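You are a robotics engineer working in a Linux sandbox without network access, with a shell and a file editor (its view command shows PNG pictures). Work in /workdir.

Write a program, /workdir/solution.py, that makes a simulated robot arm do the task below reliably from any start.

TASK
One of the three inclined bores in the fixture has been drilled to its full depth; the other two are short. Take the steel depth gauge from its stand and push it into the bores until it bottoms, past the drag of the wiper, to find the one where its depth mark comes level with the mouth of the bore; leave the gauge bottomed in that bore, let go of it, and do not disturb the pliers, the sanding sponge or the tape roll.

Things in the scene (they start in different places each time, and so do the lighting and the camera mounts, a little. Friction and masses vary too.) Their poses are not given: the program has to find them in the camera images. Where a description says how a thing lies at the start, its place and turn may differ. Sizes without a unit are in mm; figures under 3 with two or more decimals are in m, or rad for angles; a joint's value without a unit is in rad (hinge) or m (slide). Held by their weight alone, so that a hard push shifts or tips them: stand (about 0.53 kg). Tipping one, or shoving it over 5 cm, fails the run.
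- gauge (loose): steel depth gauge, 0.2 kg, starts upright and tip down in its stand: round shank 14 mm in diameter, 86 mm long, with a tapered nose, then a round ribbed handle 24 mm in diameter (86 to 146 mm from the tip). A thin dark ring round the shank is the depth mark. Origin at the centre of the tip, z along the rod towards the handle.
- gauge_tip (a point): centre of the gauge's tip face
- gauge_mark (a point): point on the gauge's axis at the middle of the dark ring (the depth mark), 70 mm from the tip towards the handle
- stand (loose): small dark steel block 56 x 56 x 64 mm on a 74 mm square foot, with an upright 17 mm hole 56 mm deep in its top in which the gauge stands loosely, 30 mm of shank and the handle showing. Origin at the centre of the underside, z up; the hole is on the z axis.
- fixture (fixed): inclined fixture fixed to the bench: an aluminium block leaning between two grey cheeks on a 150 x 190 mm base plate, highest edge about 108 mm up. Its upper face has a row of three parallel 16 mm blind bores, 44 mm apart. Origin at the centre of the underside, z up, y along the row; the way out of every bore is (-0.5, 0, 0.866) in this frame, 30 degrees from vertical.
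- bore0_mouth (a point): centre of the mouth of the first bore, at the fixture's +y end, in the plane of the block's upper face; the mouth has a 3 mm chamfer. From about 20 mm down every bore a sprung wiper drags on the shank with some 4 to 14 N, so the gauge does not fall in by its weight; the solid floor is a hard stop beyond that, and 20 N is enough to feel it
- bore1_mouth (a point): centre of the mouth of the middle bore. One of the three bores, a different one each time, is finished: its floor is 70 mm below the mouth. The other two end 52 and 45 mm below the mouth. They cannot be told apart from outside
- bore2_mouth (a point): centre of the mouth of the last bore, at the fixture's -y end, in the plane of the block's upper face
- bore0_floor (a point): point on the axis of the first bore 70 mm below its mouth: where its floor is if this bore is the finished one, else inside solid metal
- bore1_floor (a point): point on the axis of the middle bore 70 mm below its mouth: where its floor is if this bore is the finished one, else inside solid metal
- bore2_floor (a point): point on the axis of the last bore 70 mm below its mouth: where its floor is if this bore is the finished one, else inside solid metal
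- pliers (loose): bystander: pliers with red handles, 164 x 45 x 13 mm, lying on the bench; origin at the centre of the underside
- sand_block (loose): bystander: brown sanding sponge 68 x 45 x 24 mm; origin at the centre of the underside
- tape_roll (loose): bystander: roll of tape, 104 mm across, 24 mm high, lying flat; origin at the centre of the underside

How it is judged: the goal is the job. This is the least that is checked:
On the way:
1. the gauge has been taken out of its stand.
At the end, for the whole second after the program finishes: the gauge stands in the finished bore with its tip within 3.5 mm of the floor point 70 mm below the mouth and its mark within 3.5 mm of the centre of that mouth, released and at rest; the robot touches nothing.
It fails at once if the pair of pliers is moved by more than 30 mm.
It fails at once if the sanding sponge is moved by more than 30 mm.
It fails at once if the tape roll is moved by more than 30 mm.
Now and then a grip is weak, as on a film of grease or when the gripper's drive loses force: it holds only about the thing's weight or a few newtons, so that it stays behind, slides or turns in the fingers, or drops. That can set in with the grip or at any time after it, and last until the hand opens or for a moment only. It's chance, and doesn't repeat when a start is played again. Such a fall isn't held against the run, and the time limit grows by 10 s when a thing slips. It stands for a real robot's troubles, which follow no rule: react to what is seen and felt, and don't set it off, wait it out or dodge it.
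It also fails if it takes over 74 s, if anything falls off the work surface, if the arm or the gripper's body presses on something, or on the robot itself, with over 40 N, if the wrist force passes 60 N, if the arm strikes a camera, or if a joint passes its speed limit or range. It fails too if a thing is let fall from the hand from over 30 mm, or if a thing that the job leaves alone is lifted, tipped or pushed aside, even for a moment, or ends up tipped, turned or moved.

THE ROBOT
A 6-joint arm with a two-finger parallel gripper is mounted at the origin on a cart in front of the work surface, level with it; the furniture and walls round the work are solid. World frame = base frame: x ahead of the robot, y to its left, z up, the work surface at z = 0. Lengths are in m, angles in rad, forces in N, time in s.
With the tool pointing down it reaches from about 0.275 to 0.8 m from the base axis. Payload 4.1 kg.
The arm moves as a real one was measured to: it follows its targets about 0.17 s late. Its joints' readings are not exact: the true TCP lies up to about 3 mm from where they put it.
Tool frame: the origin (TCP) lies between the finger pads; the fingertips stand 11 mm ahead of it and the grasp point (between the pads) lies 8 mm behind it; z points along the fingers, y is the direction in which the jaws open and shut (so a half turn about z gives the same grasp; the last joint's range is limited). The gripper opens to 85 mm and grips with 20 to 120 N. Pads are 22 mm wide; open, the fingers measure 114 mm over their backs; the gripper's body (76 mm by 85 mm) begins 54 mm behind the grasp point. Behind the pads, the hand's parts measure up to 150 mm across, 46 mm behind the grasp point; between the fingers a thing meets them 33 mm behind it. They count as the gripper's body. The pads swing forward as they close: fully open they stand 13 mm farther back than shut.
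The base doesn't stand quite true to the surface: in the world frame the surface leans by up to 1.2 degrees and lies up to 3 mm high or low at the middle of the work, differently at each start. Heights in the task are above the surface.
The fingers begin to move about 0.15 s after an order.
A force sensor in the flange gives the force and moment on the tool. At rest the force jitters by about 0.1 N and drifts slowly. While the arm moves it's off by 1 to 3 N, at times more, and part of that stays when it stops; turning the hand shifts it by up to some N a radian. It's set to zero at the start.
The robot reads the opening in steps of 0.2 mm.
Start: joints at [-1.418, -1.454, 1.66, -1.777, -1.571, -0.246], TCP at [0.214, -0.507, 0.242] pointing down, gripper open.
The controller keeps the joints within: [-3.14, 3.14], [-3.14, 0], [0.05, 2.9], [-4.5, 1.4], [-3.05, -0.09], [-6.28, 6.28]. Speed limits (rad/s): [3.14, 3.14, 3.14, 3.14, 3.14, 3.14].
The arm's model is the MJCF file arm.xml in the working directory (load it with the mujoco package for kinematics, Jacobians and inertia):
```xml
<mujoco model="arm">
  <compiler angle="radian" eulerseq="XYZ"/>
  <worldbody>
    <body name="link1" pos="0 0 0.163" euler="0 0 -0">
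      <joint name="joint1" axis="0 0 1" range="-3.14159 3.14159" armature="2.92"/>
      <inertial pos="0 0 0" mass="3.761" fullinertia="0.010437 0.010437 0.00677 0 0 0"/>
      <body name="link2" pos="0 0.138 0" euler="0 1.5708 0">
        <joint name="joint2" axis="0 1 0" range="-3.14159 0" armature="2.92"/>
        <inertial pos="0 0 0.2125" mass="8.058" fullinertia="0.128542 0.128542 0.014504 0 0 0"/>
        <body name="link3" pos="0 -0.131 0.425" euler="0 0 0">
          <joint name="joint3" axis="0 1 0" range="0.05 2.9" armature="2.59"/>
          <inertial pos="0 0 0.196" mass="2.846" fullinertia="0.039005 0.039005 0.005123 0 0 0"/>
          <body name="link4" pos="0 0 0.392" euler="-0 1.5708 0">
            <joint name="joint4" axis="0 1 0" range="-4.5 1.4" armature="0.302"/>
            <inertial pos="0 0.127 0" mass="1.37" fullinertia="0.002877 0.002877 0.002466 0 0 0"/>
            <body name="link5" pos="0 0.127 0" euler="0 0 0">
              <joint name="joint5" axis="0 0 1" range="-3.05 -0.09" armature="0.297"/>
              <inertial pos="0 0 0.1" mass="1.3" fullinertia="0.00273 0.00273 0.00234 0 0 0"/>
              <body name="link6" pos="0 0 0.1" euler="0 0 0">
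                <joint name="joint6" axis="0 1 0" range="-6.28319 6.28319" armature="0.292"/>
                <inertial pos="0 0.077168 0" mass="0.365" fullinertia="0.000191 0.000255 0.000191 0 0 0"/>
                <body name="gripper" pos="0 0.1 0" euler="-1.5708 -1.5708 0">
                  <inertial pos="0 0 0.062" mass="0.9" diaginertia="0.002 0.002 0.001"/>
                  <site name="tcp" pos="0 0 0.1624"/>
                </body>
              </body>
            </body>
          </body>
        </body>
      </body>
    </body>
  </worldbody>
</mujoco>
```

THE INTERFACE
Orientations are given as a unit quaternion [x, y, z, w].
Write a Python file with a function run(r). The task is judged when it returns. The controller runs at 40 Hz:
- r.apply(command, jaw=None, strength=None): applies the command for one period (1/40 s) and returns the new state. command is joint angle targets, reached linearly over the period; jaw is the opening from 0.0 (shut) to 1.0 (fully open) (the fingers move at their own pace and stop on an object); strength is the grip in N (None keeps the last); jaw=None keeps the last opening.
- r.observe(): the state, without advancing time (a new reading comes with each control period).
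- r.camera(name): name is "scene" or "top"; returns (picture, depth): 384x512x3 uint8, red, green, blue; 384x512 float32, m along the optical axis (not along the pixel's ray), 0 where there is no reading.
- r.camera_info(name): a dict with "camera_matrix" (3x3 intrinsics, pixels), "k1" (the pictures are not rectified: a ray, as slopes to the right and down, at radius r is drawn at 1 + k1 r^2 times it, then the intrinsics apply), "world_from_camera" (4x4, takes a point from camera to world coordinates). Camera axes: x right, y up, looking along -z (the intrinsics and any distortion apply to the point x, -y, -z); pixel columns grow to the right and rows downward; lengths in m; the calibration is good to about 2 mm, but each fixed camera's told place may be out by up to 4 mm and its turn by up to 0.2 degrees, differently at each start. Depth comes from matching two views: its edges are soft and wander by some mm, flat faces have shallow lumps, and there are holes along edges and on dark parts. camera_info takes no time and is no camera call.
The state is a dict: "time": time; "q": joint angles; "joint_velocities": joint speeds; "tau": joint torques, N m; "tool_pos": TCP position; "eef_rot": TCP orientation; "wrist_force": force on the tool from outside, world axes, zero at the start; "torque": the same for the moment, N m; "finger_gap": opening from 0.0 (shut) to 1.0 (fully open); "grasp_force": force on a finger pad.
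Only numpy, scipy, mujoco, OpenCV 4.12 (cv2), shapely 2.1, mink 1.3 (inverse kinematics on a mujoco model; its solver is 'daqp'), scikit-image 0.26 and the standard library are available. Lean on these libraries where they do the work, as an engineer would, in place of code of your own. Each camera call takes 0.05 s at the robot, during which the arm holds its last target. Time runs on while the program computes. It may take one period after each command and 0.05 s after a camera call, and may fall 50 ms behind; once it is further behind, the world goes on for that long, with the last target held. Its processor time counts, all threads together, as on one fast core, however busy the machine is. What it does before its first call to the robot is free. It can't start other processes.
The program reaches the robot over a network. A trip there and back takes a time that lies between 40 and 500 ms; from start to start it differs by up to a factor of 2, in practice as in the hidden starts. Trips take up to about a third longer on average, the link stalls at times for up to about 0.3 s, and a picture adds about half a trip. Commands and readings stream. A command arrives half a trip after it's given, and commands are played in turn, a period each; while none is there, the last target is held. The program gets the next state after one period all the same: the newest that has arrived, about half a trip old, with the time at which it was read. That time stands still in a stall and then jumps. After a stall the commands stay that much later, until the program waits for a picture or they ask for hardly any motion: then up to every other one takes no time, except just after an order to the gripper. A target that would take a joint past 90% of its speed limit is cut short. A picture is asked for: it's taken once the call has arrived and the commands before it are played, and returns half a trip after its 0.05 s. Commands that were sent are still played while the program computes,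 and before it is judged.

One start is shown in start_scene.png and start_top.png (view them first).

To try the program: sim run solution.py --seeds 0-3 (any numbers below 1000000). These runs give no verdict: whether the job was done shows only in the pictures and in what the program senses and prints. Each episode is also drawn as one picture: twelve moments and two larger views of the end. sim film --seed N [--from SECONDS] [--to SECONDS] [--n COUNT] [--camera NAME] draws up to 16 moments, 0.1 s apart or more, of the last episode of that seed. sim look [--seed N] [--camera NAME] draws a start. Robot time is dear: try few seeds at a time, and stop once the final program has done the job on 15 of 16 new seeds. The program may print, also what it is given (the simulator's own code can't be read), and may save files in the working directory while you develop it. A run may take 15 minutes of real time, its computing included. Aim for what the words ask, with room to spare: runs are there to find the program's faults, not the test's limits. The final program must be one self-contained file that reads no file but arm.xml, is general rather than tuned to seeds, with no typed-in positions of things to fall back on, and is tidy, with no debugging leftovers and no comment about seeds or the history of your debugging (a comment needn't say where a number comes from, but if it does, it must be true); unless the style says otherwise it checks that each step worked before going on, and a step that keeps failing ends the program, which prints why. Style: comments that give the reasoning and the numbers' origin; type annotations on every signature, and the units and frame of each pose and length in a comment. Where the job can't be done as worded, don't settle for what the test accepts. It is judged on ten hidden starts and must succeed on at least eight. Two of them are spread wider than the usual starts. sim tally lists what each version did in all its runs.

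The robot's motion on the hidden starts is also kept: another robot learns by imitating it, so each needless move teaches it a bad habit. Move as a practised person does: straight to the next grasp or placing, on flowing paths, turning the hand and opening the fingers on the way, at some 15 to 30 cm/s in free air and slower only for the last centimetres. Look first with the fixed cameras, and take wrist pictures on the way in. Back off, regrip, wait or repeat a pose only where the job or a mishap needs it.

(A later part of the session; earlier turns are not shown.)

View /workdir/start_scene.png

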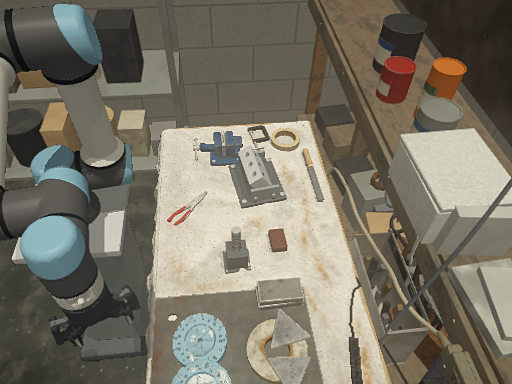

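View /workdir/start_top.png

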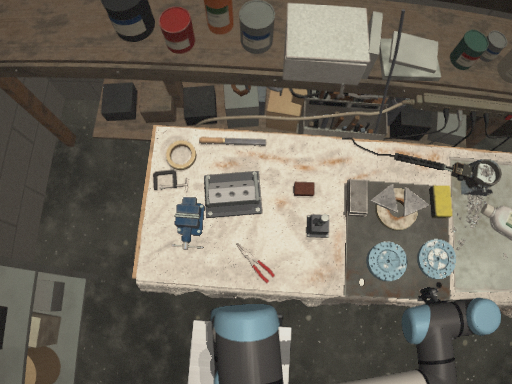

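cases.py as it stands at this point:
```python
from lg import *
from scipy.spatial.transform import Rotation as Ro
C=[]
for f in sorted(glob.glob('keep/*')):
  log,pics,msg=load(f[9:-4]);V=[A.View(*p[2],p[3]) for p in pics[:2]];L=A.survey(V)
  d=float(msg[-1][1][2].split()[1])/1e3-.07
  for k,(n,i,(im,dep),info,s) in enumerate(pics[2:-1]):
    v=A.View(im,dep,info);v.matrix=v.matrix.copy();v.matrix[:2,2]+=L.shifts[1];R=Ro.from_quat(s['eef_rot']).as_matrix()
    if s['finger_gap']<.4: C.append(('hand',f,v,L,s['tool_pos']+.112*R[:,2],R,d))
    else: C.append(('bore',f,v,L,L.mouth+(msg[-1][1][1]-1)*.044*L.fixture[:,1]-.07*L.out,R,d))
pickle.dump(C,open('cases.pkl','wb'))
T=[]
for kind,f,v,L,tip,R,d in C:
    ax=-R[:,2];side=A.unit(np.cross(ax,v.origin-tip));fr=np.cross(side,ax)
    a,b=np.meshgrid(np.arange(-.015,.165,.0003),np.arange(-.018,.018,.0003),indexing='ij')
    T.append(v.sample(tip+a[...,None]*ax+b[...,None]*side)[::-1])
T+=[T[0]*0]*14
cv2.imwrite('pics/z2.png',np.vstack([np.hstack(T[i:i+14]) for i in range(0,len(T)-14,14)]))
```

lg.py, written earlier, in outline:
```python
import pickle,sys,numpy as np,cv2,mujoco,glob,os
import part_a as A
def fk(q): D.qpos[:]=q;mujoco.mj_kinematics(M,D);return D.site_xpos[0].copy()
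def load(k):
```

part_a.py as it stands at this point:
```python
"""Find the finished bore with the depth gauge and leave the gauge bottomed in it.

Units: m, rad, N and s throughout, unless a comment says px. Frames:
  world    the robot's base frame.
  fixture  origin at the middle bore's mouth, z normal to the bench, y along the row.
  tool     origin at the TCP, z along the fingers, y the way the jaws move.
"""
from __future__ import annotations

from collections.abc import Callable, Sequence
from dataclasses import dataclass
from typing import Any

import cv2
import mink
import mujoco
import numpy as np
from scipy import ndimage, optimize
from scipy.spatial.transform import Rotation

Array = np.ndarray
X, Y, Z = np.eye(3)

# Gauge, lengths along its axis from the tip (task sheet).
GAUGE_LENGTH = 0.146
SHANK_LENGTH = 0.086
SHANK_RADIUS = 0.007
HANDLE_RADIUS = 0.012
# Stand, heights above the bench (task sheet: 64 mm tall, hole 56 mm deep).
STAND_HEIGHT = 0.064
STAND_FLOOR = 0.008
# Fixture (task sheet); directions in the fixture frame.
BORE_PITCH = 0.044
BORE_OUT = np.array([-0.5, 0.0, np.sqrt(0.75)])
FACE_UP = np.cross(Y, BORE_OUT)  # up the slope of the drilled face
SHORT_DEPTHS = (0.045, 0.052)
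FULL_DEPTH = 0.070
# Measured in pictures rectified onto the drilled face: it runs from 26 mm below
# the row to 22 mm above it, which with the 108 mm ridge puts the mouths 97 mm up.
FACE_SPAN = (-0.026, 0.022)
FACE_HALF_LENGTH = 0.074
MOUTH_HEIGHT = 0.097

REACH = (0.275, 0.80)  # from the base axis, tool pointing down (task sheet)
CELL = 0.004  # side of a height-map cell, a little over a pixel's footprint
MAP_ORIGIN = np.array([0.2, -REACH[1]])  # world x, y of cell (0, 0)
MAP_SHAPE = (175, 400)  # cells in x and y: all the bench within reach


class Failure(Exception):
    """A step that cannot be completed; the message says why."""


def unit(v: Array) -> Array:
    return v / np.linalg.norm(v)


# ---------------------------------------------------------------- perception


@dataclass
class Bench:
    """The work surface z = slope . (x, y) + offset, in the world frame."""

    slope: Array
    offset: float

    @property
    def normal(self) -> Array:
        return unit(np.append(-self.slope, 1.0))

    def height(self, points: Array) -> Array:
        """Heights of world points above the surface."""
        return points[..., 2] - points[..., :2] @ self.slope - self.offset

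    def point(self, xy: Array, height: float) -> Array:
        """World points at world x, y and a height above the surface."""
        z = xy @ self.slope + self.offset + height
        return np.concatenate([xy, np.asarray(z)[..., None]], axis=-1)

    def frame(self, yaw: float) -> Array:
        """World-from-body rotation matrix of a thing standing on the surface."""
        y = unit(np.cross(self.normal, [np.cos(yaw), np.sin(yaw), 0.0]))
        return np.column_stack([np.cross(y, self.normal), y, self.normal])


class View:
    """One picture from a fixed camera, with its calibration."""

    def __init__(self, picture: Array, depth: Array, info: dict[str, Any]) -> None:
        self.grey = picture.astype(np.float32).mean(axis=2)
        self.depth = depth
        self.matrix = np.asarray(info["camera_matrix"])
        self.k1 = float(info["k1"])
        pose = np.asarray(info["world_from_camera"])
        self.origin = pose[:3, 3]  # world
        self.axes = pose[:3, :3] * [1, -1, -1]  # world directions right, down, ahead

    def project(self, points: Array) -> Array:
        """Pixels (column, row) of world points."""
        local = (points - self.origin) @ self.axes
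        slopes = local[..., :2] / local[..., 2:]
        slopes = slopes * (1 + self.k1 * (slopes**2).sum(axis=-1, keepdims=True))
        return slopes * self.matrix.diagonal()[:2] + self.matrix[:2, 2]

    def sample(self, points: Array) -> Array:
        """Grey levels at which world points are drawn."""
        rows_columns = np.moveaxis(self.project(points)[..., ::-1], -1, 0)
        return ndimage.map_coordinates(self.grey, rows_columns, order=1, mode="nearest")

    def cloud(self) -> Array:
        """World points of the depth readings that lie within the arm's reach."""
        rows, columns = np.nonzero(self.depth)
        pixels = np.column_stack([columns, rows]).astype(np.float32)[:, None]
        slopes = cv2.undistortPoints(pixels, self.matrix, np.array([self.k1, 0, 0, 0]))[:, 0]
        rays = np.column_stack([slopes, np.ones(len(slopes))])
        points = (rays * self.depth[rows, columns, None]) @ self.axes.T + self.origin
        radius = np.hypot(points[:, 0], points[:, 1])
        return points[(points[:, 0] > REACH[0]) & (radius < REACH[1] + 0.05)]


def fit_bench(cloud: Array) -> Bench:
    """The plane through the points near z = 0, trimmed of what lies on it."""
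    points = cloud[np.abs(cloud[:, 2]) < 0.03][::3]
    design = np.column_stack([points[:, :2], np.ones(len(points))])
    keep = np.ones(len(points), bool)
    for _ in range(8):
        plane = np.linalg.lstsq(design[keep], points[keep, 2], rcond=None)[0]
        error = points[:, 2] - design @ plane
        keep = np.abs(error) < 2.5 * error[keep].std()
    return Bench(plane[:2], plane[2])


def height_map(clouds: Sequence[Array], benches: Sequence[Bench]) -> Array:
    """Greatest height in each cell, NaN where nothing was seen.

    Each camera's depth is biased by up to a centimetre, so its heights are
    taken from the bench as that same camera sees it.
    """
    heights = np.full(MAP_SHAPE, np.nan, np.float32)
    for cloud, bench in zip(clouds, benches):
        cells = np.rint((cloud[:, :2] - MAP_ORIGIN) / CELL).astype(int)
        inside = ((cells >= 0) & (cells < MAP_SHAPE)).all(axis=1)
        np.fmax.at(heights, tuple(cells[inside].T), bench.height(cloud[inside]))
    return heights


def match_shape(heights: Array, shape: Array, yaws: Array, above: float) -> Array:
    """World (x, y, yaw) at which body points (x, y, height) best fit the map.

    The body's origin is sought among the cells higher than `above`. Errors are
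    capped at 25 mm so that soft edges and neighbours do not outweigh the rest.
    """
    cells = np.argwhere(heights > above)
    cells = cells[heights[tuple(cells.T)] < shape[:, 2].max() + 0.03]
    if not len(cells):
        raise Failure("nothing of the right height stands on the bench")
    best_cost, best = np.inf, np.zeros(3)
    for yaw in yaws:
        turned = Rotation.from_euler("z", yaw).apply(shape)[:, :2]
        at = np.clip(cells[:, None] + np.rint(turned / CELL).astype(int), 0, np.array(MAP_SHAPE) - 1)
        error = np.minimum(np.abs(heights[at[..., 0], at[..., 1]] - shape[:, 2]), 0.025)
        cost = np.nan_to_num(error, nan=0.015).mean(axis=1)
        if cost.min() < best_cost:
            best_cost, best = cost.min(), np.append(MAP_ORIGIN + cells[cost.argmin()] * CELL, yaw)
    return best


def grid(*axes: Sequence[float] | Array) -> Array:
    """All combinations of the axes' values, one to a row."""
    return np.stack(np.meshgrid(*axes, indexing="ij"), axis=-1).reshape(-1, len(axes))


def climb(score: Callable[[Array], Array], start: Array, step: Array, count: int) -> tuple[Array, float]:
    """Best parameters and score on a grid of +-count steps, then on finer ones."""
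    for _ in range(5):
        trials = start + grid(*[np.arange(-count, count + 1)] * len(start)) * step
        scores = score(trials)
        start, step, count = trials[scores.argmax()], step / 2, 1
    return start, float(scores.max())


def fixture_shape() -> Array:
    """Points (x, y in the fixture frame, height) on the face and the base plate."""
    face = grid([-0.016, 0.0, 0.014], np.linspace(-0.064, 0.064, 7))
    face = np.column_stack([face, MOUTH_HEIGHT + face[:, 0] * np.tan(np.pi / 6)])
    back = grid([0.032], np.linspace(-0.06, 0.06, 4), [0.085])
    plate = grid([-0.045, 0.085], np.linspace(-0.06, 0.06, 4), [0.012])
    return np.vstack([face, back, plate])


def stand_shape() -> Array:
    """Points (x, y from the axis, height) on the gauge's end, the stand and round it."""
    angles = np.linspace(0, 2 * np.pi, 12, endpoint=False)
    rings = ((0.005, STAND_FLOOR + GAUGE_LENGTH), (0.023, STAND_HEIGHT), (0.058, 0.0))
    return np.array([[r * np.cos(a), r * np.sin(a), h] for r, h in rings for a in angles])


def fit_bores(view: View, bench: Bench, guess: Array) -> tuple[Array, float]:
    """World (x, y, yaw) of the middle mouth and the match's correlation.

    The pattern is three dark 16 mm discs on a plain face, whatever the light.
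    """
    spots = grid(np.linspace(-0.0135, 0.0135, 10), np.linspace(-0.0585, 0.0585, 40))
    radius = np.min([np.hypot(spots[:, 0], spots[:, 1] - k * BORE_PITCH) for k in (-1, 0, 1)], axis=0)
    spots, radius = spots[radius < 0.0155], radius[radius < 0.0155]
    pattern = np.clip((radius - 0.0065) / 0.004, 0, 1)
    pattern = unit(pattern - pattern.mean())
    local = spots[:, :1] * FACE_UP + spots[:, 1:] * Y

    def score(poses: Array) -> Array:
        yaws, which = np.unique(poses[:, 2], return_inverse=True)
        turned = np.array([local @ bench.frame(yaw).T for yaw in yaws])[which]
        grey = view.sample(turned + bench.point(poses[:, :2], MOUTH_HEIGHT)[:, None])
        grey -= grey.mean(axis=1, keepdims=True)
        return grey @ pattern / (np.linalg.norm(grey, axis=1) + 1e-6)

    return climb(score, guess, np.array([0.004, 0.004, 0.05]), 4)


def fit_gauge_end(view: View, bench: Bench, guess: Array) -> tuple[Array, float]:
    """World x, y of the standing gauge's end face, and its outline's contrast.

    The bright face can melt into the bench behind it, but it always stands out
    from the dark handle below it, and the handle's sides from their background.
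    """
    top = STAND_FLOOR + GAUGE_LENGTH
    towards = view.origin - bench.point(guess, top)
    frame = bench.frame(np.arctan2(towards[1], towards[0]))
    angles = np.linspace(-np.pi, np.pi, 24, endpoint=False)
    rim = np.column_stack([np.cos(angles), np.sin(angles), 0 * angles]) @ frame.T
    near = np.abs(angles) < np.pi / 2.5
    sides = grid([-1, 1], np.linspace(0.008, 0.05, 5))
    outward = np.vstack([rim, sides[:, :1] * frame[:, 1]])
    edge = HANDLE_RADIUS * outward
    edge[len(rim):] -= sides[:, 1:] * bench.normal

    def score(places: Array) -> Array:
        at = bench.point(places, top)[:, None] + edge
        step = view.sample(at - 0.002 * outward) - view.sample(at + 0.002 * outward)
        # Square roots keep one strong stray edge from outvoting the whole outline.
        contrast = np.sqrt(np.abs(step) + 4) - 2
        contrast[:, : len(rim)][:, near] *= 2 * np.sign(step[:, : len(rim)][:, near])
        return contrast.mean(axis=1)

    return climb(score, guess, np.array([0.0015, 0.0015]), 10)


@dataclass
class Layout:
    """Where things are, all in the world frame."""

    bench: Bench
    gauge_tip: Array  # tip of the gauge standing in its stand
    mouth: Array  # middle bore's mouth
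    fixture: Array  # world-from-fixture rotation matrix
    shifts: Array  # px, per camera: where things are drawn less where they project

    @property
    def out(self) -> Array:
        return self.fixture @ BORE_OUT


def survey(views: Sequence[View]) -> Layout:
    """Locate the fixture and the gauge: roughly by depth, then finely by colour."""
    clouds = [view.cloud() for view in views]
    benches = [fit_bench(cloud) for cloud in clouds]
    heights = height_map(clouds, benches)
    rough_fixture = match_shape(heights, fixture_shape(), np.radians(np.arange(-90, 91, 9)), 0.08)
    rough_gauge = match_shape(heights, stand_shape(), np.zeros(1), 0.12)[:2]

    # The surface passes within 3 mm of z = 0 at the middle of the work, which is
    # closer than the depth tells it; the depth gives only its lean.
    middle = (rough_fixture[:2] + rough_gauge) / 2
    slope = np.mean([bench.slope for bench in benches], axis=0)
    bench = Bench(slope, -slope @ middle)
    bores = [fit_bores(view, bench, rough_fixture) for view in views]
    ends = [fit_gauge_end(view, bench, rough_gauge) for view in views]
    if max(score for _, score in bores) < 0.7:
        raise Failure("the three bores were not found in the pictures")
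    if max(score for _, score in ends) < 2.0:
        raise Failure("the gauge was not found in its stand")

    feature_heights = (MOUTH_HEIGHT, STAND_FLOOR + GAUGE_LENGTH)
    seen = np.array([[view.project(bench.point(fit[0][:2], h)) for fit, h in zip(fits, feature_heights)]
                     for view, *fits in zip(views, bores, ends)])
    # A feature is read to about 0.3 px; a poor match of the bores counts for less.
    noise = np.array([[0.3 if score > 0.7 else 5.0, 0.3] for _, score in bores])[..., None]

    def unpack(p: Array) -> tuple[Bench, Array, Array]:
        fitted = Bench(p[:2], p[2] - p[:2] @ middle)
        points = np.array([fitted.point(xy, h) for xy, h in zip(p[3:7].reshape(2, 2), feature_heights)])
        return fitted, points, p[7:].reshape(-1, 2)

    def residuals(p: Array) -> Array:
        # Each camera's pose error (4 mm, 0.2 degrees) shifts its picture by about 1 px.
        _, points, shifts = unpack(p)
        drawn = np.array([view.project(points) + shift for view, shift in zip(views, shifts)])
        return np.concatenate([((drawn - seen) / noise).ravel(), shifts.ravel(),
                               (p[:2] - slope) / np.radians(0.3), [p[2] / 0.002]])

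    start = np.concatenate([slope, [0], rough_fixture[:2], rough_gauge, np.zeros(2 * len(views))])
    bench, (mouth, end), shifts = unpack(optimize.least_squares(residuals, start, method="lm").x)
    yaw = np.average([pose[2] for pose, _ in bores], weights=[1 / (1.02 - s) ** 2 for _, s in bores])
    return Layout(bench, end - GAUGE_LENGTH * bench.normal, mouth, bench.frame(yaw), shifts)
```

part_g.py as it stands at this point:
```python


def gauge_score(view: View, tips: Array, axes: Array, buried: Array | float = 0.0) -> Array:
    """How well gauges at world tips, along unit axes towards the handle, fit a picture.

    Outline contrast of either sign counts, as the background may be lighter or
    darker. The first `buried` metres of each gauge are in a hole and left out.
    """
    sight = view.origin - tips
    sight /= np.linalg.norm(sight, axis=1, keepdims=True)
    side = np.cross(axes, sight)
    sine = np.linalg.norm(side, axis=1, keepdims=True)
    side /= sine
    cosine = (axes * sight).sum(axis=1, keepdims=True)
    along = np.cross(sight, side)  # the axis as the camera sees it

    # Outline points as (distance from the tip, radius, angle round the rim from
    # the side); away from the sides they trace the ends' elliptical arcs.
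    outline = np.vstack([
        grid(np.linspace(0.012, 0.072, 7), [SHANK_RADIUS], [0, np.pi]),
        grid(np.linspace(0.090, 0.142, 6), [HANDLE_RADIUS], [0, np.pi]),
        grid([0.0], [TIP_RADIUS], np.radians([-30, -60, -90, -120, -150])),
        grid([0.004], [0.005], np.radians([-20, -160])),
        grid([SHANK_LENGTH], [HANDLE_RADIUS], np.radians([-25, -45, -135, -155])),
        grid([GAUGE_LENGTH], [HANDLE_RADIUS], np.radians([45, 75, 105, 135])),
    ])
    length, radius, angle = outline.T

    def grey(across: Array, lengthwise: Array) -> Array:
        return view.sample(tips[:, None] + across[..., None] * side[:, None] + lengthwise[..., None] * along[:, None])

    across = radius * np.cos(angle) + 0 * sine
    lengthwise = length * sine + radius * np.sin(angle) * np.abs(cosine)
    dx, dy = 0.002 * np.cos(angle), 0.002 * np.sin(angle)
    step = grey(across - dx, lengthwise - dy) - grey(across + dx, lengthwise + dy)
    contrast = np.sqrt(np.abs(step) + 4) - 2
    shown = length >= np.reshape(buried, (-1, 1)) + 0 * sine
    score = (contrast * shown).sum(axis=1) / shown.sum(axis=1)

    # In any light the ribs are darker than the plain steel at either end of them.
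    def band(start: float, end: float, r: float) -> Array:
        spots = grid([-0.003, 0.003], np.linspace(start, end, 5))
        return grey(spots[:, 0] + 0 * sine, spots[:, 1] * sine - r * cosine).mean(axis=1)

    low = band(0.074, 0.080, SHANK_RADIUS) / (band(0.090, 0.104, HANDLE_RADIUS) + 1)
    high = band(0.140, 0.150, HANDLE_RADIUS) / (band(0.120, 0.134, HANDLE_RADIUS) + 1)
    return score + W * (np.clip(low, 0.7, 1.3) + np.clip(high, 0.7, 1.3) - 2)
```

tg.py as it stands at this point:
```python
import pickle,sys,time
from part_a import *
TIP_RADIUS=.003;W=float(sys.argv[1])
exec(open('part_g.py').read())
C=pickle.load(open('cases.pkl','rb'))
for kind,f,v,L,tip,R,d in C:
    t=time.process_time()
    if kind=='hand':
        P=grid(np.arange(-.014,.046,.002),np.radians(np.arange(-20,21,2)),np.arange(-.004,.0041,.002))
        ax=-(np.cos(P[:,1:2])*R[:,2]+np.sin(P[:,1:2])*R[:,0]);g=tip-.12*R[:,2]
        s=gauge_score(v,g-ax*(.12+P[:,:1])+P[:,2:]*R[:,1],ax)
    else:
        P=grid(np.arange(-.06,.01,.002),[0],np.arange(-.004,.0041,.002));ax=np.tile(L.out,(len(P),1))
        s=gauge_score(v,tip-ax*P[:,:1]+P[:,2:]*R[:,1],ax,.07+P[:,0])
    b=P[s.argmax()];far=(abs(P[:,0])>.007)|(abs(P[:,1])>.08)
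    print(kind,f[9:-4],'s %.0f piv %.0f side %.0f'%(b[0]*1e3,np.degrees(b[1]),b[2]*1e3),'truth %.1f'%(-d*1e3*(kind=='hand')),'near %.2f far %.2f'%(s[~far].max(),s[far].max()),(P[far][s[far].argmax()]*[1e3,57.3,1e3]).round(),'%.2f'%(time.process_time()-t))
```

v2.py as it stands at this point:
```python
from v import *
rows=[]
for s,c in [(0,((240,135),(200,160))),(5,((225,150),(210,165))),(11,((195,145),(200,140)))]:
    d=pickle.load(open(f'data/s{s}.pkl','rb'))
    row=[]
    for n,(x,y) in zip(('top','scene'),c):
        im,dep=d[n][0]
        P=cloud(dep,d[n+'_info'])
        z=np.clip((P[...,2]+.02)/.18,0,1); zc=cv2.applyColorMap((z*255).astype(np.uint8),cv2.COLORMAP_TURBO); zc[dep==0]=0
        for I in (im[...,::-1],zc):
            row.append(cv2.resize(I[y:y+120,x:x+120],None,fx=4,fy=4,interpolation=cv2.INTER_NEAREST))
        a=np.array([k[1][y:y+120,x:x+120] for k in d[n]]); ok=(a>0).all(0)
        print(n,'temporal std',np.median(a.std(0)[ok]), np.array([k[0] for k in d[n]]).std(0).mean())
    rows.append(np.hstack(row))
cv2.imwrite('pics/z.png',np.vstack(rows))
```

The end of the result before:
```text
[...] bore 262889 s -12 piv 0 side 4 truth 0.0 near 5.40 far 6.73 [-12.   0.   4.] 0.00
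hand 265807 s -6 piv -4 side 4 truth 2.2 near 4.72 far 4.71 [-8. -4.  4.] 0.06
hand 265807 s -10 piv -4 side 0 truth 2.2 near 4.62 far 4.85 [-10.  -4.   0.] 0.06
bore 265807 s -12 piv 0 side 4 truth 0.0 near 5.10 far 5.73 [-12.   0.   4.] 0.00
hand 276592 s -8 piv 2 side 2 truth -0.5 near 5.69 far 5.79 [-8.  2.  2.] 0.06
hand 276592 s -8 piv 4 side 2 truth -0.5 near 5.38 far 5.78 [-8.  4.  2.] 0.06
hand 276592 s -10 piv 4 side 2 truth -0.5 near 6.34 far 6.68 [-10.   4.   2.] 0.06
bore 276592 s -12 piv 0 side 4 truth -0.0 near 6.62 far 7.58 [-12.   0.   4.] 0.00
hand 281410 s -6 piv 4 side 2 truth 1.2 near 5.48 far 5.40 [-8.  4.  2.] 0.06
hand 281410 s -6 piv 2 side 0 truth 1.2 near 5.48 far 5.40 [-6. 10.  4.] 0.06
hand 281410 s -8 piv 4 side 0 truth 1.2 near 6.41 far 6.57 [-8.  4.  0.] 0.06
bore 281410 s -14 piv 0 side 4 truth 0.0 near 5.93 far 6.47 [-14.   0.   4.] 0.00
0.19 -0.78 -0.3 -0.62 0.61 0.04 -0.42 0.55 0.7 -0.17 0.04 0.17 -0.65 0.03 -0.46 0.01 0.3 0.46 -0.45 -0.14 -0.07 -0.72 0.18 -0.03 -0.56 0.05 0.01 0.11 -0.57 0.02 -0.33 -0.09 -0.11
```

```bash
cd /workdir; python - <<'E'
s=open('part_a.py').read()
s=s.replace("MOUTH_HEIGHT = 0.097\n","""MOUTH_HEIGHT = 0.097
# The dark disc seen in a bore lies down in the chamfer; comparing it with the
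# depths and side forces felt puts the mouth this far from it (fixture frame).
DISC_TO_MOUTH = 0.0017 * BORE_OUT - 0.001 * FACE_UP
""")
s=s.replace("    return Layout(bench, end - GAUGE_LENGTH * bench.normal, mouth, bench.frame(yaw), shifts)","    fixture = bench.frame(yaw)\n    return Layout(bench, end - GAUGE_LENGTH * bench.normal, mouth + fixture @ DISC_TO_MOUTH, fixture, shifts)")
open('part_a.py','w').write(s)
s=open('part_g.py').read()
s=s.replace("np.linspace(0.090, 0.142, 6)","np.linspace(0.096, 0.140, 5)").replace("grid([SHANK_LENGTH], [HANDLE_RADIUS], np.radians([-25, -45, -135, -155]))","grid([0.092], [HANDLE_RADIUS], np.radians([-25, -45, -135, -155]))").replace("grid([GAUGE_LENGTH], [HANDLE_RADIUS]","grid([GAUGE_LENGTH], [0.0105]")
s=s.replace("band(0.074, 0.080, SHANK_RADIUS) / (band(0.090, 0.104,","band(0.076, 0.082, SHANK_RADIUS) / (band(0.092, 0.104,").replace("band(0.140, 0.150, HANDLE_RADIUS) / (band(0.120, 0.134,","band(0.141, 0.150, HANDLE_RADIUS) / (band(0.122, 0.136,")
open('part_g.py','w').write(s)
E
python cases.py 2>/dev/null; python tg.py 3
```

```text
hand 225785 s -14 piv 12 side -4 truth 0.7 near 4.21 far 4.77 [-14.  12.  -4.] 0.05
bore 225785 s -8 piv 0 side 4 truth 0.0 near 5.81 far 5.85 [-8.  0.  4.] 0.00
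hand 231336 s -8 piv 4 side 2 truth 1.6 near 7.35 far 8.00 [-8.  4.  2.] 0.05
bore 231336 s -8 piv 0 side 2 truth 0.0 near 8.24 far 8.57 [-8.  0.  2.] 0.00
hand 234871 s -6 piv 4 side -2 truth 1.0 near 7.26 far 7.04 [-8.  4. -2.] 0.05
hand 234871 s -8 piv 2 side 0 truth 1.0 near 6.34 far 6.58 [-8.  2.  0.] 0.05
bore 234871 s -8 piv 0 side 2 truth 0.0 near 7.21 far 7.67 [-8.  0.  2.] 0.00
hand 238406 s -2 piv 2 side 2 truth 2.0 near 7.32 far 6.77 [-8.  6.  2.] 0.05
hand 238406 s -2 piv 2 side 0 truth 2.0 near 6.69 far 6.18 [-14.  18.   4.] 0.04
bore 238406 s -6 piv 0 side 4 truth 0.0 near 6.94 far 6.69 [-8.  0.  4.] 0.00
hand 242886 s -4 piv 4 side -2 truth 2.5 near 5.67 far 5.56 [-8.  6.  0.] 0.04
hand 242886 s -6 piv 2 side 0 truth 2.5 near 5.98 far 5.72 [-4. 12. -4.] 0.04
bore 242886 s -4 piv 0 side 2 truth 0.0 near 6.60 far 6.44 [-10.   0.   2.] 0.00
hand 247856 s -8 piv 6 side 2 truth 2.0 near 5.95 far 6.17 [-8.  6.  2.] 0.05
bore 247856 s -8 piv 0 side 2 truth 0.0 near 5.15 far 5.62 [-8.  0.  2.] 0.00
hand 249361 s -4 piv 4 side 2 truth 2.8 near 7.00 far 6.96 [-6.  6.  2.] 0.04
hand 249361 s -4 piv 6 side 4 truth 2.8 near 6.32 far 6.51 [-4.  6.  4.] 0.04
hand 249361 s -12 piv 18 side 4 truth 2.8 near 6.36 far 6.68 [-12.  18.   4.] 0.05
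bore 249361 s -8 piv 0 side 2 truth 0.0 near 6.88 far 6.95 [-8.  0.  2.] 0.00
hand 262889 s -4 piv 4 side -2 truth 2.1 near 6.32 far 6.21 [-8.  4. -2.] 0.05
hand 262889 s -8 piv 4 side -2 truth 2.1 near 5.71 far 5.76 [-8.  4. -2.] 0.05
bore 262889 s -10 piv 0 side 2 truth 0.0 near 5.49 far 6.17 [-10.   0.   2.] 0.00
hand 265807 s -2 piv 4 side 0 truth 2.2 near 4.58 far 4.45 [-4.  6. -2.] 0.05
hand 265807 s 0 piv 8 side 4 truth 2.2 near 4.53 far 4.59 [0. 8. 4.] 0.05
bore 265807 s -12 piv 0 side 2 truth 0.0 near 5.20 far 5.59 [-12.   0.   2.] 0.00
hand 276592 s -8 piv 4 side 0 truth -0.5 near 5.56 far 5.73 [-8.  4.  0.] 0.05
hand 276592 s -10 piv 4 side 2 truth -0.5 near 5.52 far 5.70 [-10.   4.   2.] 0.05
hand 276592 s -10 piv 4 side 2 truth -0.5 near 6.56 far 6.82 [-10.   4.   2.] 0.05
bore 276592 s -8 piv 0 side 4 truth -0.0 near 6.99 far 7.35 [-8.  0.  4.] 0.00
hand 281410 s -6 piv 4 side 2 truth 1.2 near 5.46 far 5.32 [-8.  4.  4.] 0.05
hand 281410 s -4 piv 6 side 0 truth 1.2 near 5.48 far 5.49 [-4.  6.  0.] 0.05
hand 281410 s -6 piv 4 side 0 truth 1.2 near 6.38 far 6.20 [-8.  4.  0.] 0.05
bore 281410 s -8 piv 0 side 2 truth 0.0 near 5.84 far 6.25 [-8.  0.  2.] 0.00
```

```bash
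cd /workdir; cat > part_g.py <<'E'


def gauge_score(view: View, tips: Array, axes: Array, buried: Array | float = 0.0) -> Array:
    """How well gauges at world tips, along unit axes towards the handle, fit a picture.

    Outline contrast of either sign counts, as the background may be lighter or
    darker. The first `buried` metres of each gauge are in a hole and left out.
    """
    sight = view.origin - tips - GAUGE_LENGTH / 2 * axes
    side = unit(np.cross(axes, sight))[:, None]
    front = np.cross(side, axes[:, None])  # radial, towards the camera
    along = unit(np.cross(sight[:, None], side))  # the axis as the camera sees it
    ends = np.sign((axes * sight).sum(axis=1))[:, None, None]

    # Outline points as (distance from the tip, radius, angle round the rim from
    # the side); away from the sides they trace the ends' elliptical arcs.
    outline = np.vstack([
        grid(np.linspace(0.012, 0.072, 7), [SHANK_RADIUS], [0, np.pi]),
        grid(np.linspace(0.094, 0.140, 5), [HANDLE_RADIUS], [0, np.pi]),
        grid([0.0], [TIP_RADIUS], np.radians([-30, -60, -90, -120, -150])),
        grid([0.004], [0.005], np.radians([-20, -160])),
        grid([SH], [HANDLE_RADIUS], np.radians([-25, -45, -135, -155])),
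        grid([GAUGE_LENGTH], [TR], np.radians([45, 75, 105, 135])),
    ])
    length, radius, angle = outline.T[..., None]
    edge = tips[:, None] + length * axes[:, None] + radius * (np.cos(angle) * side - np.sin(angle) * ends * front)
    outward = 0.002 * (np.cos(angle) * side + np.sin(angle) * along)
    contrast = np.sqrt(np.abs(view.sample(edge - outward) - view.sample(edge + outward)) + 4) - 2
    shown = np.broadcast_to(length.T >= np.reshape(buried, (-1, 1)), contrast.shape)

    # In any light the ribs are darker than the plain steel at either end of them.
    def band(start: float, end: float, r: float) -> Array:
        across, lengthwise = grid([-0.003, 0.003], np.linspace(start, end, 5)).T[..., None]
        return view.sample(tips[:, None] + lengthwise * axes[:, None] + across * side + r * front).mean(axis=1) + 1

    low = band(0.074, 0.080, SHANK_RADIUS) / band(0.092, 0.104, HANDLE_RADIUS)
    high = band(0.141, 0.150, HANDLE_RADIUS) / band(0.122, 0.136, HANDLE_RADIUS)
    return np.mean(contrast, axis=1, where=shown) + W * (np.clip(low, 0.7, 1.3) + np.clip(high, 0.7, 1.3) - 2)
E
sed -i 's|return v / np.linalg.norm(v)$|return v / np.linalg.norm(v, axis=-1, keepdims=True)|' part_a.py
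sed -i 's/W=float(sys.argv\[1\])/W,SH,TR=map(float,sys.argv[1:4])/' tg.py
python tg.py 3 .088 .012;  for a in "0 .088 .012" "6 .088 .012" "3 .086 .012" "3 .091 .012" "3 .088 .0105"; do echo $a;  python tg.py $a | awk '{printf "%s/%s/%.1f ", $4,$6,$12-$14}';echo; done
```

```text
hand 225785 s -12 piv 10 side -4 truth 0.7 near 4.60 far 5.63 [-12.  10.  -4.] 0.06
bore 225785 s 2 piv 0 side 4 truth 0.0 near 6.12 far 5.35 [-8.  0.  4.] 0.00
hand 231336 s -2 piv 2 side 2 truth 1.6 near 8.28 far 6.89 [ 2. 16.  0.] 0.05
bore 231336 s 8 piv 0 side 2 truth 0.0 near 8.36 far 8.52 [8. 0. 2.] 0.00
hand 234871 s -2 piv 2 side -2 truth 1.0 near 8.27 far 6.63 [ 0. -6.  4.] 0.05
hand 234871 s -2 piv 0 side 0 truth 1.0 near 7.19 far 6.18 [-4. -6.  0.] 0.05
bore 234871 s -2 piv 0 side 2 truth 0.0 near 8.17 far 7.03 [-8.  0.  2.] 0.00
hand 238406 s 2 piv 0 side 2 truth 2.0 near 7.49 far 7.29 [ 2. -6.  4.] 0.05
hand 238406 s 6 piv -2 side 4 truth 2.0 near 6.77 far 6.71 [ 6. -6.  4.] 0.05
bore 238406 s 2 piv 0 side 4 truth 0.0 near 7.27 far 6.10 [-8.  0.  4.] 0.00
hand 242886 s 2 piv 0 side 2 truth 2.5 near 6.22 far 5.69 [-8.  4.  2.] 0.05
hand 242886 s 0 piv 0 side 0 truth 2.5 near 6.36 far 5.56 [-8.  4. -2.] 0.05
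bore 242886 s 0 piv 0 side 2 truth 0.0 near 6.76 far 5.73 [-8.  0.  2.] 0.00
hand 247856 s -2 piv 2 side 4 truth 2.0 near 6.66 far 6.38 [-12.   8.   0.] 0.05
bore 247856 s -4 piv 0 side 2 truth 0.0 near 6.32 far 5.07 [-8.  0.  2.] 0.00
hand 249361 s 0 piv 2 side 2 truth 2.8 near 7.41 far 6.86 [ 4. -6.  4.] 0.05
hand 249361 s -8 piv 8 side 4 truth 2.8 near 6.69 far 6.70 [-8.  8.  4.] 0.05
hand 249361 s 4 piv -2 side 2 truth 2.8 near 6.92 far 6.63 [-8. 14.  2.] 0.05
bore 249361 s -6 piv 0 side 4 truth 0.0 near 7.65 far 7.54 [-8.  0.  4.] 0.00
hand 262889 s 0 piv 0 side 0 truth 2.1 near 7.23 far 6.51 [ 4. -6.  4.] 0.05
hand 262889 s 0 piv 0 side 0 truth 2.1 near 6.60 far 5.94 [ 4. -6.  4.] 0.05
bore 262889 s 0 piv 0 side 4 truth 0.0 near 6.70 far 5.69 [-8.  0.  2.] 0.00
hand 265807 s 4 piv -4 side 4 truth 2.2 near 5.10 far 4.48 [ 4. -6.  4.] 0.05
hand 265807 s 2 piv 0 side 0 truth 2.2 near 5.29 far 4.90 [ 2. -6.  4.] 0.05
bore 265807 s 0 piv 0 side 2 truth 0.0 near 6.14 far 4.91 [-8.  0.  2.] 0.00
hand 276592 s -2 piv 0 side 2 truth -0.5 near 6.71 far 5.73 [ 0. -6.  4.] 0.06
hand 276592 s -4 piv 0 side 4 truth -0.5 near 6.39 far 5.56 [-8.  2.  2.] 0.06
hand 276592 s -4 piv 0 side 4 truth -0.5 near 7.25 far 6.19 [-8.  4.  2.] 0.05
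bore 276592 s 0 piv 0 side 4 truth -0.0 near 7.96 far 7.18 [-8.  0.  4.] 0.00
hand 281410 s 2 piv 0 side 2 truth 1.2 near 5.45 far 5.26 [ 0. -6.  4.] 0.04
hand 281410 s 2 piv -2 side 2 truth 1.2 near 5.44 far 5.30 [ 2. -6.  4.] 0.05
hand 281410 s 0 piv 0 side 2 truth 1.2 near 6.71 far 6.09 [-2. -6.  2.] 0.05
bore 281410 s -2 piv 0 side 2 truth 0.0 near 7.12 far 6.57 [-8.  0.  2.] 0.00
0 .088 .012
0/2/0.1 4/0/0.0 -2/2/0.5 6/0/0.1 2/0/0.7 0/0/0.4 2/0/1.5 2/0/0.2 8/-2/-0.1 2/0/0.8 8/-2/-0.1 8/-4/-0.1 2/0/1.0 -2/2/0.3 -4/0/0.5 0/2/0.4 -10/4/-0.1 4/-2/0.3 -6/0/0.0 2/0/0.3 0/0/0.1 2/0/1.0 2/2/0.2 0/0/0.3 0/0/1.1 -2/0/0.7 -4/0/0.6 -2/0/0.6 2/0/0.7 0/2/0.3 28/-2/-0.0 0/0/0.3 -2/0/0.7 
6 .088 .012
-12/10/-2.4 -4/0/1.2 -2/2/1.2 8/0/-0.1 -2/2/1.9 -4/0/0.6 -2/0/1.1 2/0/0.2 6/-2/0.2 0/0/1.4 2/0/0.6 0/0/0.9 0/0/1.0 -12/8/-0.5 -4/0/1.6 2/2/0.3 -8/8/-0.4 -8/14/-0.1 -8/0/-0.1 0/0/1.2 0/0/0.7 -2/0/1.1 0/-14/-0.0 0/-12/-0.2 0/0/1.1 -2/0/1.2 -4/0/0.9 -4/0/1.2 -2/0/1.0 0/-6/-0.1 8/16/-0.1 0/0/0.4 -4/0/0.3 
3 .086 .012
-14/10/-0.9 -6/0/0.6 -2/2/1.5 8/0/-0.2 -2/2/1.7 -2/0/1.0 -2/0/0.5 2/-4/0.1 4/-2/0.0 -4/0/0.8 2/0/0.6 0/0/0.8 -4/0/0.6 -2/2/0.2 -4/0/1.0 0/2/0.5 4/-4/0.0 4/-2/0.2 -8/0/-0.1 0/0/0.6 -2/2/0.4 -6/0/0.8 4/-4/0.5 2/0/0.3 0/0/0.7 -2/0/0.9 -2/0/0.9 -4/0/0.8 0/0/0.4 0/2/0.1 4/-2/0.2 0/0/0.4 -2/0/0.2 
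3 .091 .012
-14/10/-1.2 2/0/0.8 -2/2/1.2 4/0/0.0 -2/2/1.4 0/0/0.9 2/0/1.6 6/-2/0.4 6/-2/0.2 2/0/1.5 2/0/0.4 0/0/0.8 0/0/1.6 -2/2/0.3 2/0/1.5 2/2/0.6 -8/8/-0.1 4/-2/0.3 -8/0/-0.3 2/0/0.9 2/0/0.6 2/0/1.5 4/-4/0.4 2/0/0.5 0/0/1.5 -2/0/1.0 -2/0/1.1 -2/0/1.1 2/0/1.2 4/0/0.4 4/-2/0.3 2/0/0.6 -2/0/0.9 
3 .088 .0105
-12/10/-1.0 2/0/0.7 -4/2/1.3 2/0/0.6 -2/2/1.3 -2/0/1.0 -2/0/1.4 2/0/0.5 6/-4/0.0 0/0/1.2 2/0/0.3 0/0/0.6 0/0/1.5 0/0/0.1 -4/0/1.0 0/2/0.4 -10/8/-0.2 0/0/0.1 -6/0/0.1 0/0/0.7 0/0/0.6 0/0/1.2 4/-4/0.6 2/0/0.3 -2/0/1.3 -2/0/1.1 -4/0/0.7 -4/0/1.0 -2/0/0.8 2/0/0.2 4/-2/0.4 0/0/0.5 -4/0/0.5
```

```bash
cd /workdir; cat > tw.py <<'E'
from lg import *
I=np.full((1000,1700,3),255,np.uint8);rng=np.random.default_rng(0)
for k in(0,1):
  for d in range(-40,71,10):cv2.line(I,(int(d*14+620),k*500),(int(d*14+620),k*500+480),(220,)*3);cv2.putText(I,str(d),(int(d*14+620),k*500+495),0,.5,0)
  for f in range(-10,11,2):cv2.line(I,(0,k*500+250-f*22),(1700,k*500+250-f*22),(220,)*3);cv2.putText(I,str(f),(0,k*500+250-f*22),0,.5,0)
for f in sorted(glob.glob('keep/*')):
  log,pics,msg=load(f[9:-4]);V=[A.View(*p[2],p[3]) for p in pics[:2]];L=A.survey(V)
  err=float(msg[-1][1][2].split()[1])-70+1.7
  D=-(np.array([s['tool_pos'] for *_,s in log])-L.mouth-.112*L.out)@L.out*1e3-err;F=np.array([s['wrist_force'] for *_,s in log])@L.out
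  idx=[p[1] for p in pics[2:-1]];col=tuple(int(c) for c in rng.integers(0,200,3))
  for a,b in zip(idx,idx[1:]):
    m=a+np.argmax(D[a:b]);z=np.median(F[a:m][(D[a:m]>-25)&(D[a:m]<0)])
    for k,sl in enumerate((slice(a,m),slice(m,b if b!=idx[-1] else m+1))):
        cv2.polylines(I,[np.c_[D[sl]*14+620,k*500+250-np.clip(F[sl]-z,-11,11)*22].astype(np.int32)],False,col)
  p=pics[-2];v=A.View(*p[2],p[3]);c=v.cloud();b0=A.fit_bench(V[1].cloud())
  mid=L.mouth;seen=b0.point(mid[:2],0)[2]-L.bench.point(mid[:2],0)[2];sc=(v.origin[2])/(v.origin[2]-seen)
  c=v.origin+(c-v.origin)*sc
  q=c-(L.mouth+(msg[-1][1][1]-1)*.044*L.fixture[:,1]);h=q@L.out;rad=np.linalg.norm(q-h[:,None]*L.out,axis=1)
  hh=np.sort(h[(rad<.018)&(h>.02)&(h<.15)])
  print(f,'%.1f'%err,len(hh),(146-hh[[-1,-5,-10,-20]]*1e3).round(1))
cv2.imwrite('pics/z.png',I)
E
python tw.py
```

View /workdir/pics/z.png

```text
keep/log_225785.pkl 1.0 101 [-3.7 -1.6 14.9 77.2]
keep/log_231336.pkl 0.1 91 [-3.9  6.5 76.  79.9]
keep/log_234871.pkl 0.7 104 [-3.9  0.4 19.1 78.2]
keep/log_238406.pkl -0.3 88 [ 0.8 77.2 78.5 81.8]
keep/log_242886.pkl -0.8 79 [-2.1 79.  82.1 88.6]
keep/log_247856.pkl -0.3 88 [-3.8 75.2 76.2 82.9]
keep/log_249361.pkl -1.1 76 [ 1.6 77.3 78.1 83.2]
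keep/log_262889.pkl -0.4 103 [-2.  72.4 75.  77.7]
keep/log_265807.pkl -0.5 93 [-0.7 76.9 78.4 83.1]
keep/log_276592.pkl 2.2 104 [-0.6  6.6 73.6 78.8]
keep/log_281410.pkl 0.5 85 [-3.1 72.7 77.3 83. ]
```

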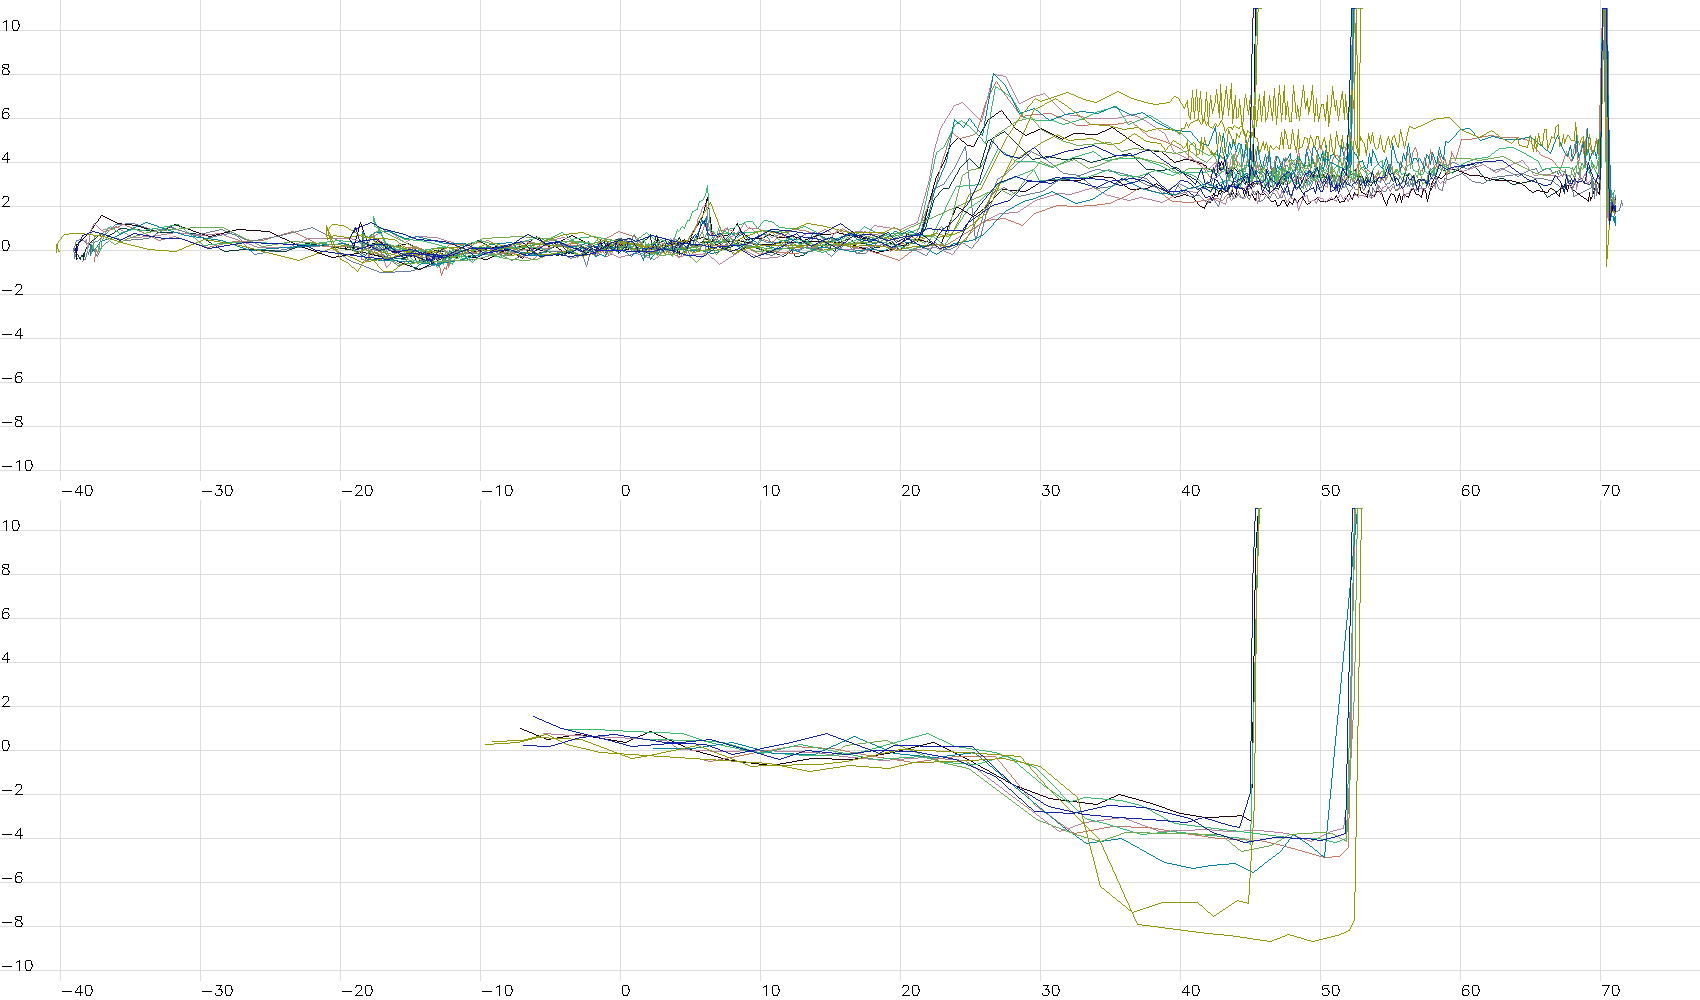

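```bash
cd /workdir; cat > tb.py <<'E'
from lg import *
from scipy import ndimage
TIP_RADIUS=.003;W=3;SH=.09;TR=.0115
from part_a import *
exec(open('part_g.py').read())
for f in sorted(glob.glob('keep/*')):
  log,pics,msg=load(f[9:-4]);V=[A.View(*p[2],p[3]) for p in pics[:2]];L=A.survey(V)
  p=pics[-2];v=A.View(*p[2],p[3]);b0=A.fit_bench(V[1].cloud());v.matrix=v.matrix.copy();v.matrix[:2,2]+=L.shifts[1]
  mid=L.mouth;seen=b0.point(mid[:2],0)[2]-L.bench.point(mid[:2],0)[2];sc=(v.origin[2])/(v.origin[2]-seen)
  m=L.mouth+(msg[-1][1][1]-1)*.044*L.fixture[:,1];h=np.arange(.04,.135,.001)
  side=unit(np.cross(L.out,v.origin-m))
  P=m+h[:,None,None]*L.out+np.array([-.003,0,.003])[:,None]*side;uv=np.rint(v.project(P)).astype(int);d=v.depth[uv[...,1],uv[...,0]]*sc
  r=d-(P-v.origin)@v.axes[:,2];ins=np.where(d>0,np.clip(-r/.006,-1,1),-.3).mean(1)
  ds=np.arange(.015,.08,.001);s=gauge_score(v,m-ds[:,None]*L.out,np.tile(L.out,(len(ds),1)),ds)
  print(f,146-h[np.cumsum(ins).argmax()]*1e3,ds[s.argmax()]*1e3,s.max().round(1),(np.median(r,1)[::6]*1e3).clip(-99,99).round())
E
python tb.py
```

```text
keep/log_225785.pkl 78.99999999999997 59.000000000000036 5.0 [ -3.  -7.  -1.  -6.  -6.   9. -99. -99.  99.  99.  99.  99.  99.  99.  99.  99.]
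keep/log_231336.pkl 83.99999999999997 78.00000000000006 7.3 [ -8.  -9.   0.  -4.  -0.   5.  18.  32. -99.  99.  99.  99.  99.  99.  99.  99.]
keep/log_234871.pkl 74.99999999999997 68.00000000000004 6.8 [-17.  -5.  -5.  -6.  -1.  -3.   7.  26. -99. -99.  99.  99.  99.  99.  99.  99.]
keep/log_238406.pkl 83.99999999999997 70.00000000000004 5.4 [ -6.  -9.  -1.  -2.   0.   0.  15. -99. -99.  99.  99.  99.  99.  99.  99.  99.]
keep/log_242886.pkl 89.99999999999999 71.00000000000004 6.2 [ -7.  -8.  -4.   1.   3. -99. -99. -99. -99.  99.  99.  99.  99.  99.  99.  99.]
keep/log_247856.pkl 78.99999999999997 70.00000000000004 5.6 [-11. -12. -11.  -3.   2.   4.  12. -99. -99.  99.  99.  99.  99.  99.  99.  99.]
keep/log_249361.pkl 83.99999999999997 62.00000000000004 5.4 [-2. -3. -6. -5. -1.  5. 30. 71. 99. 99. 99. 99. 99. 99. 99. 99.]
keep/log_262889.pkl 74.99999999999997 69.00000000000004 4.7 [-9. -8. -6. -5. -4. -0.  9. 27. 99. 99. 99. 99. 99. 99. 99. 99.]
keep/log_265807.pkl 104.0 69.00000000000004 5.5 [  0.   1.   1.   3.   4.   3.  20.  29. -99.  99.  99.  99.  99.  99.  99.  99.]
keep/log_276592.pkl 88.99999999999999 70.00000000000004 4.8 [ -5.  -2.   1.   2.  -3.   3.  12. -99. -99.  99.  99.  99.  99.  99.  99.  99.]
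keep/log_281410.pkl 77.99999999999997 66.00000000000004 5.3 [ -8. -10. -11. -10.  -9.   6.  10.  33. -99.  99.  99.  99.  99.  99.  99.  99.]
```

```bash
cd /workdir; sed -i 's|np.clip(-r/.006,-1,1),-.3|np.clip((.015-r)/.008,-1,1),-.3|; s|sorted(glob.glob(.keep/\*.))|sorted(glob.glob("keep/*"))+["keep/log_exp0.pkl"]|; s|(msg\[-1\]\[1\]\[1\]-1)|(msg[-1][1][1]-1 if msg else 1)|; s|,(np.median(r,1).*|)|' tb.py; python tb.py | awk '{printf "%.0f %.0f %s\n",$2,$3,$4}'
```

```text
75 59 5.0
72 78 7.3
68 68 6.8
71 70 5.4
74 71 6.2
71 70 5.6
72 62 5.4
68 69 4.7
73 69 5.5
70 70 4.8
73 66 5.3
57 55 4.6
```

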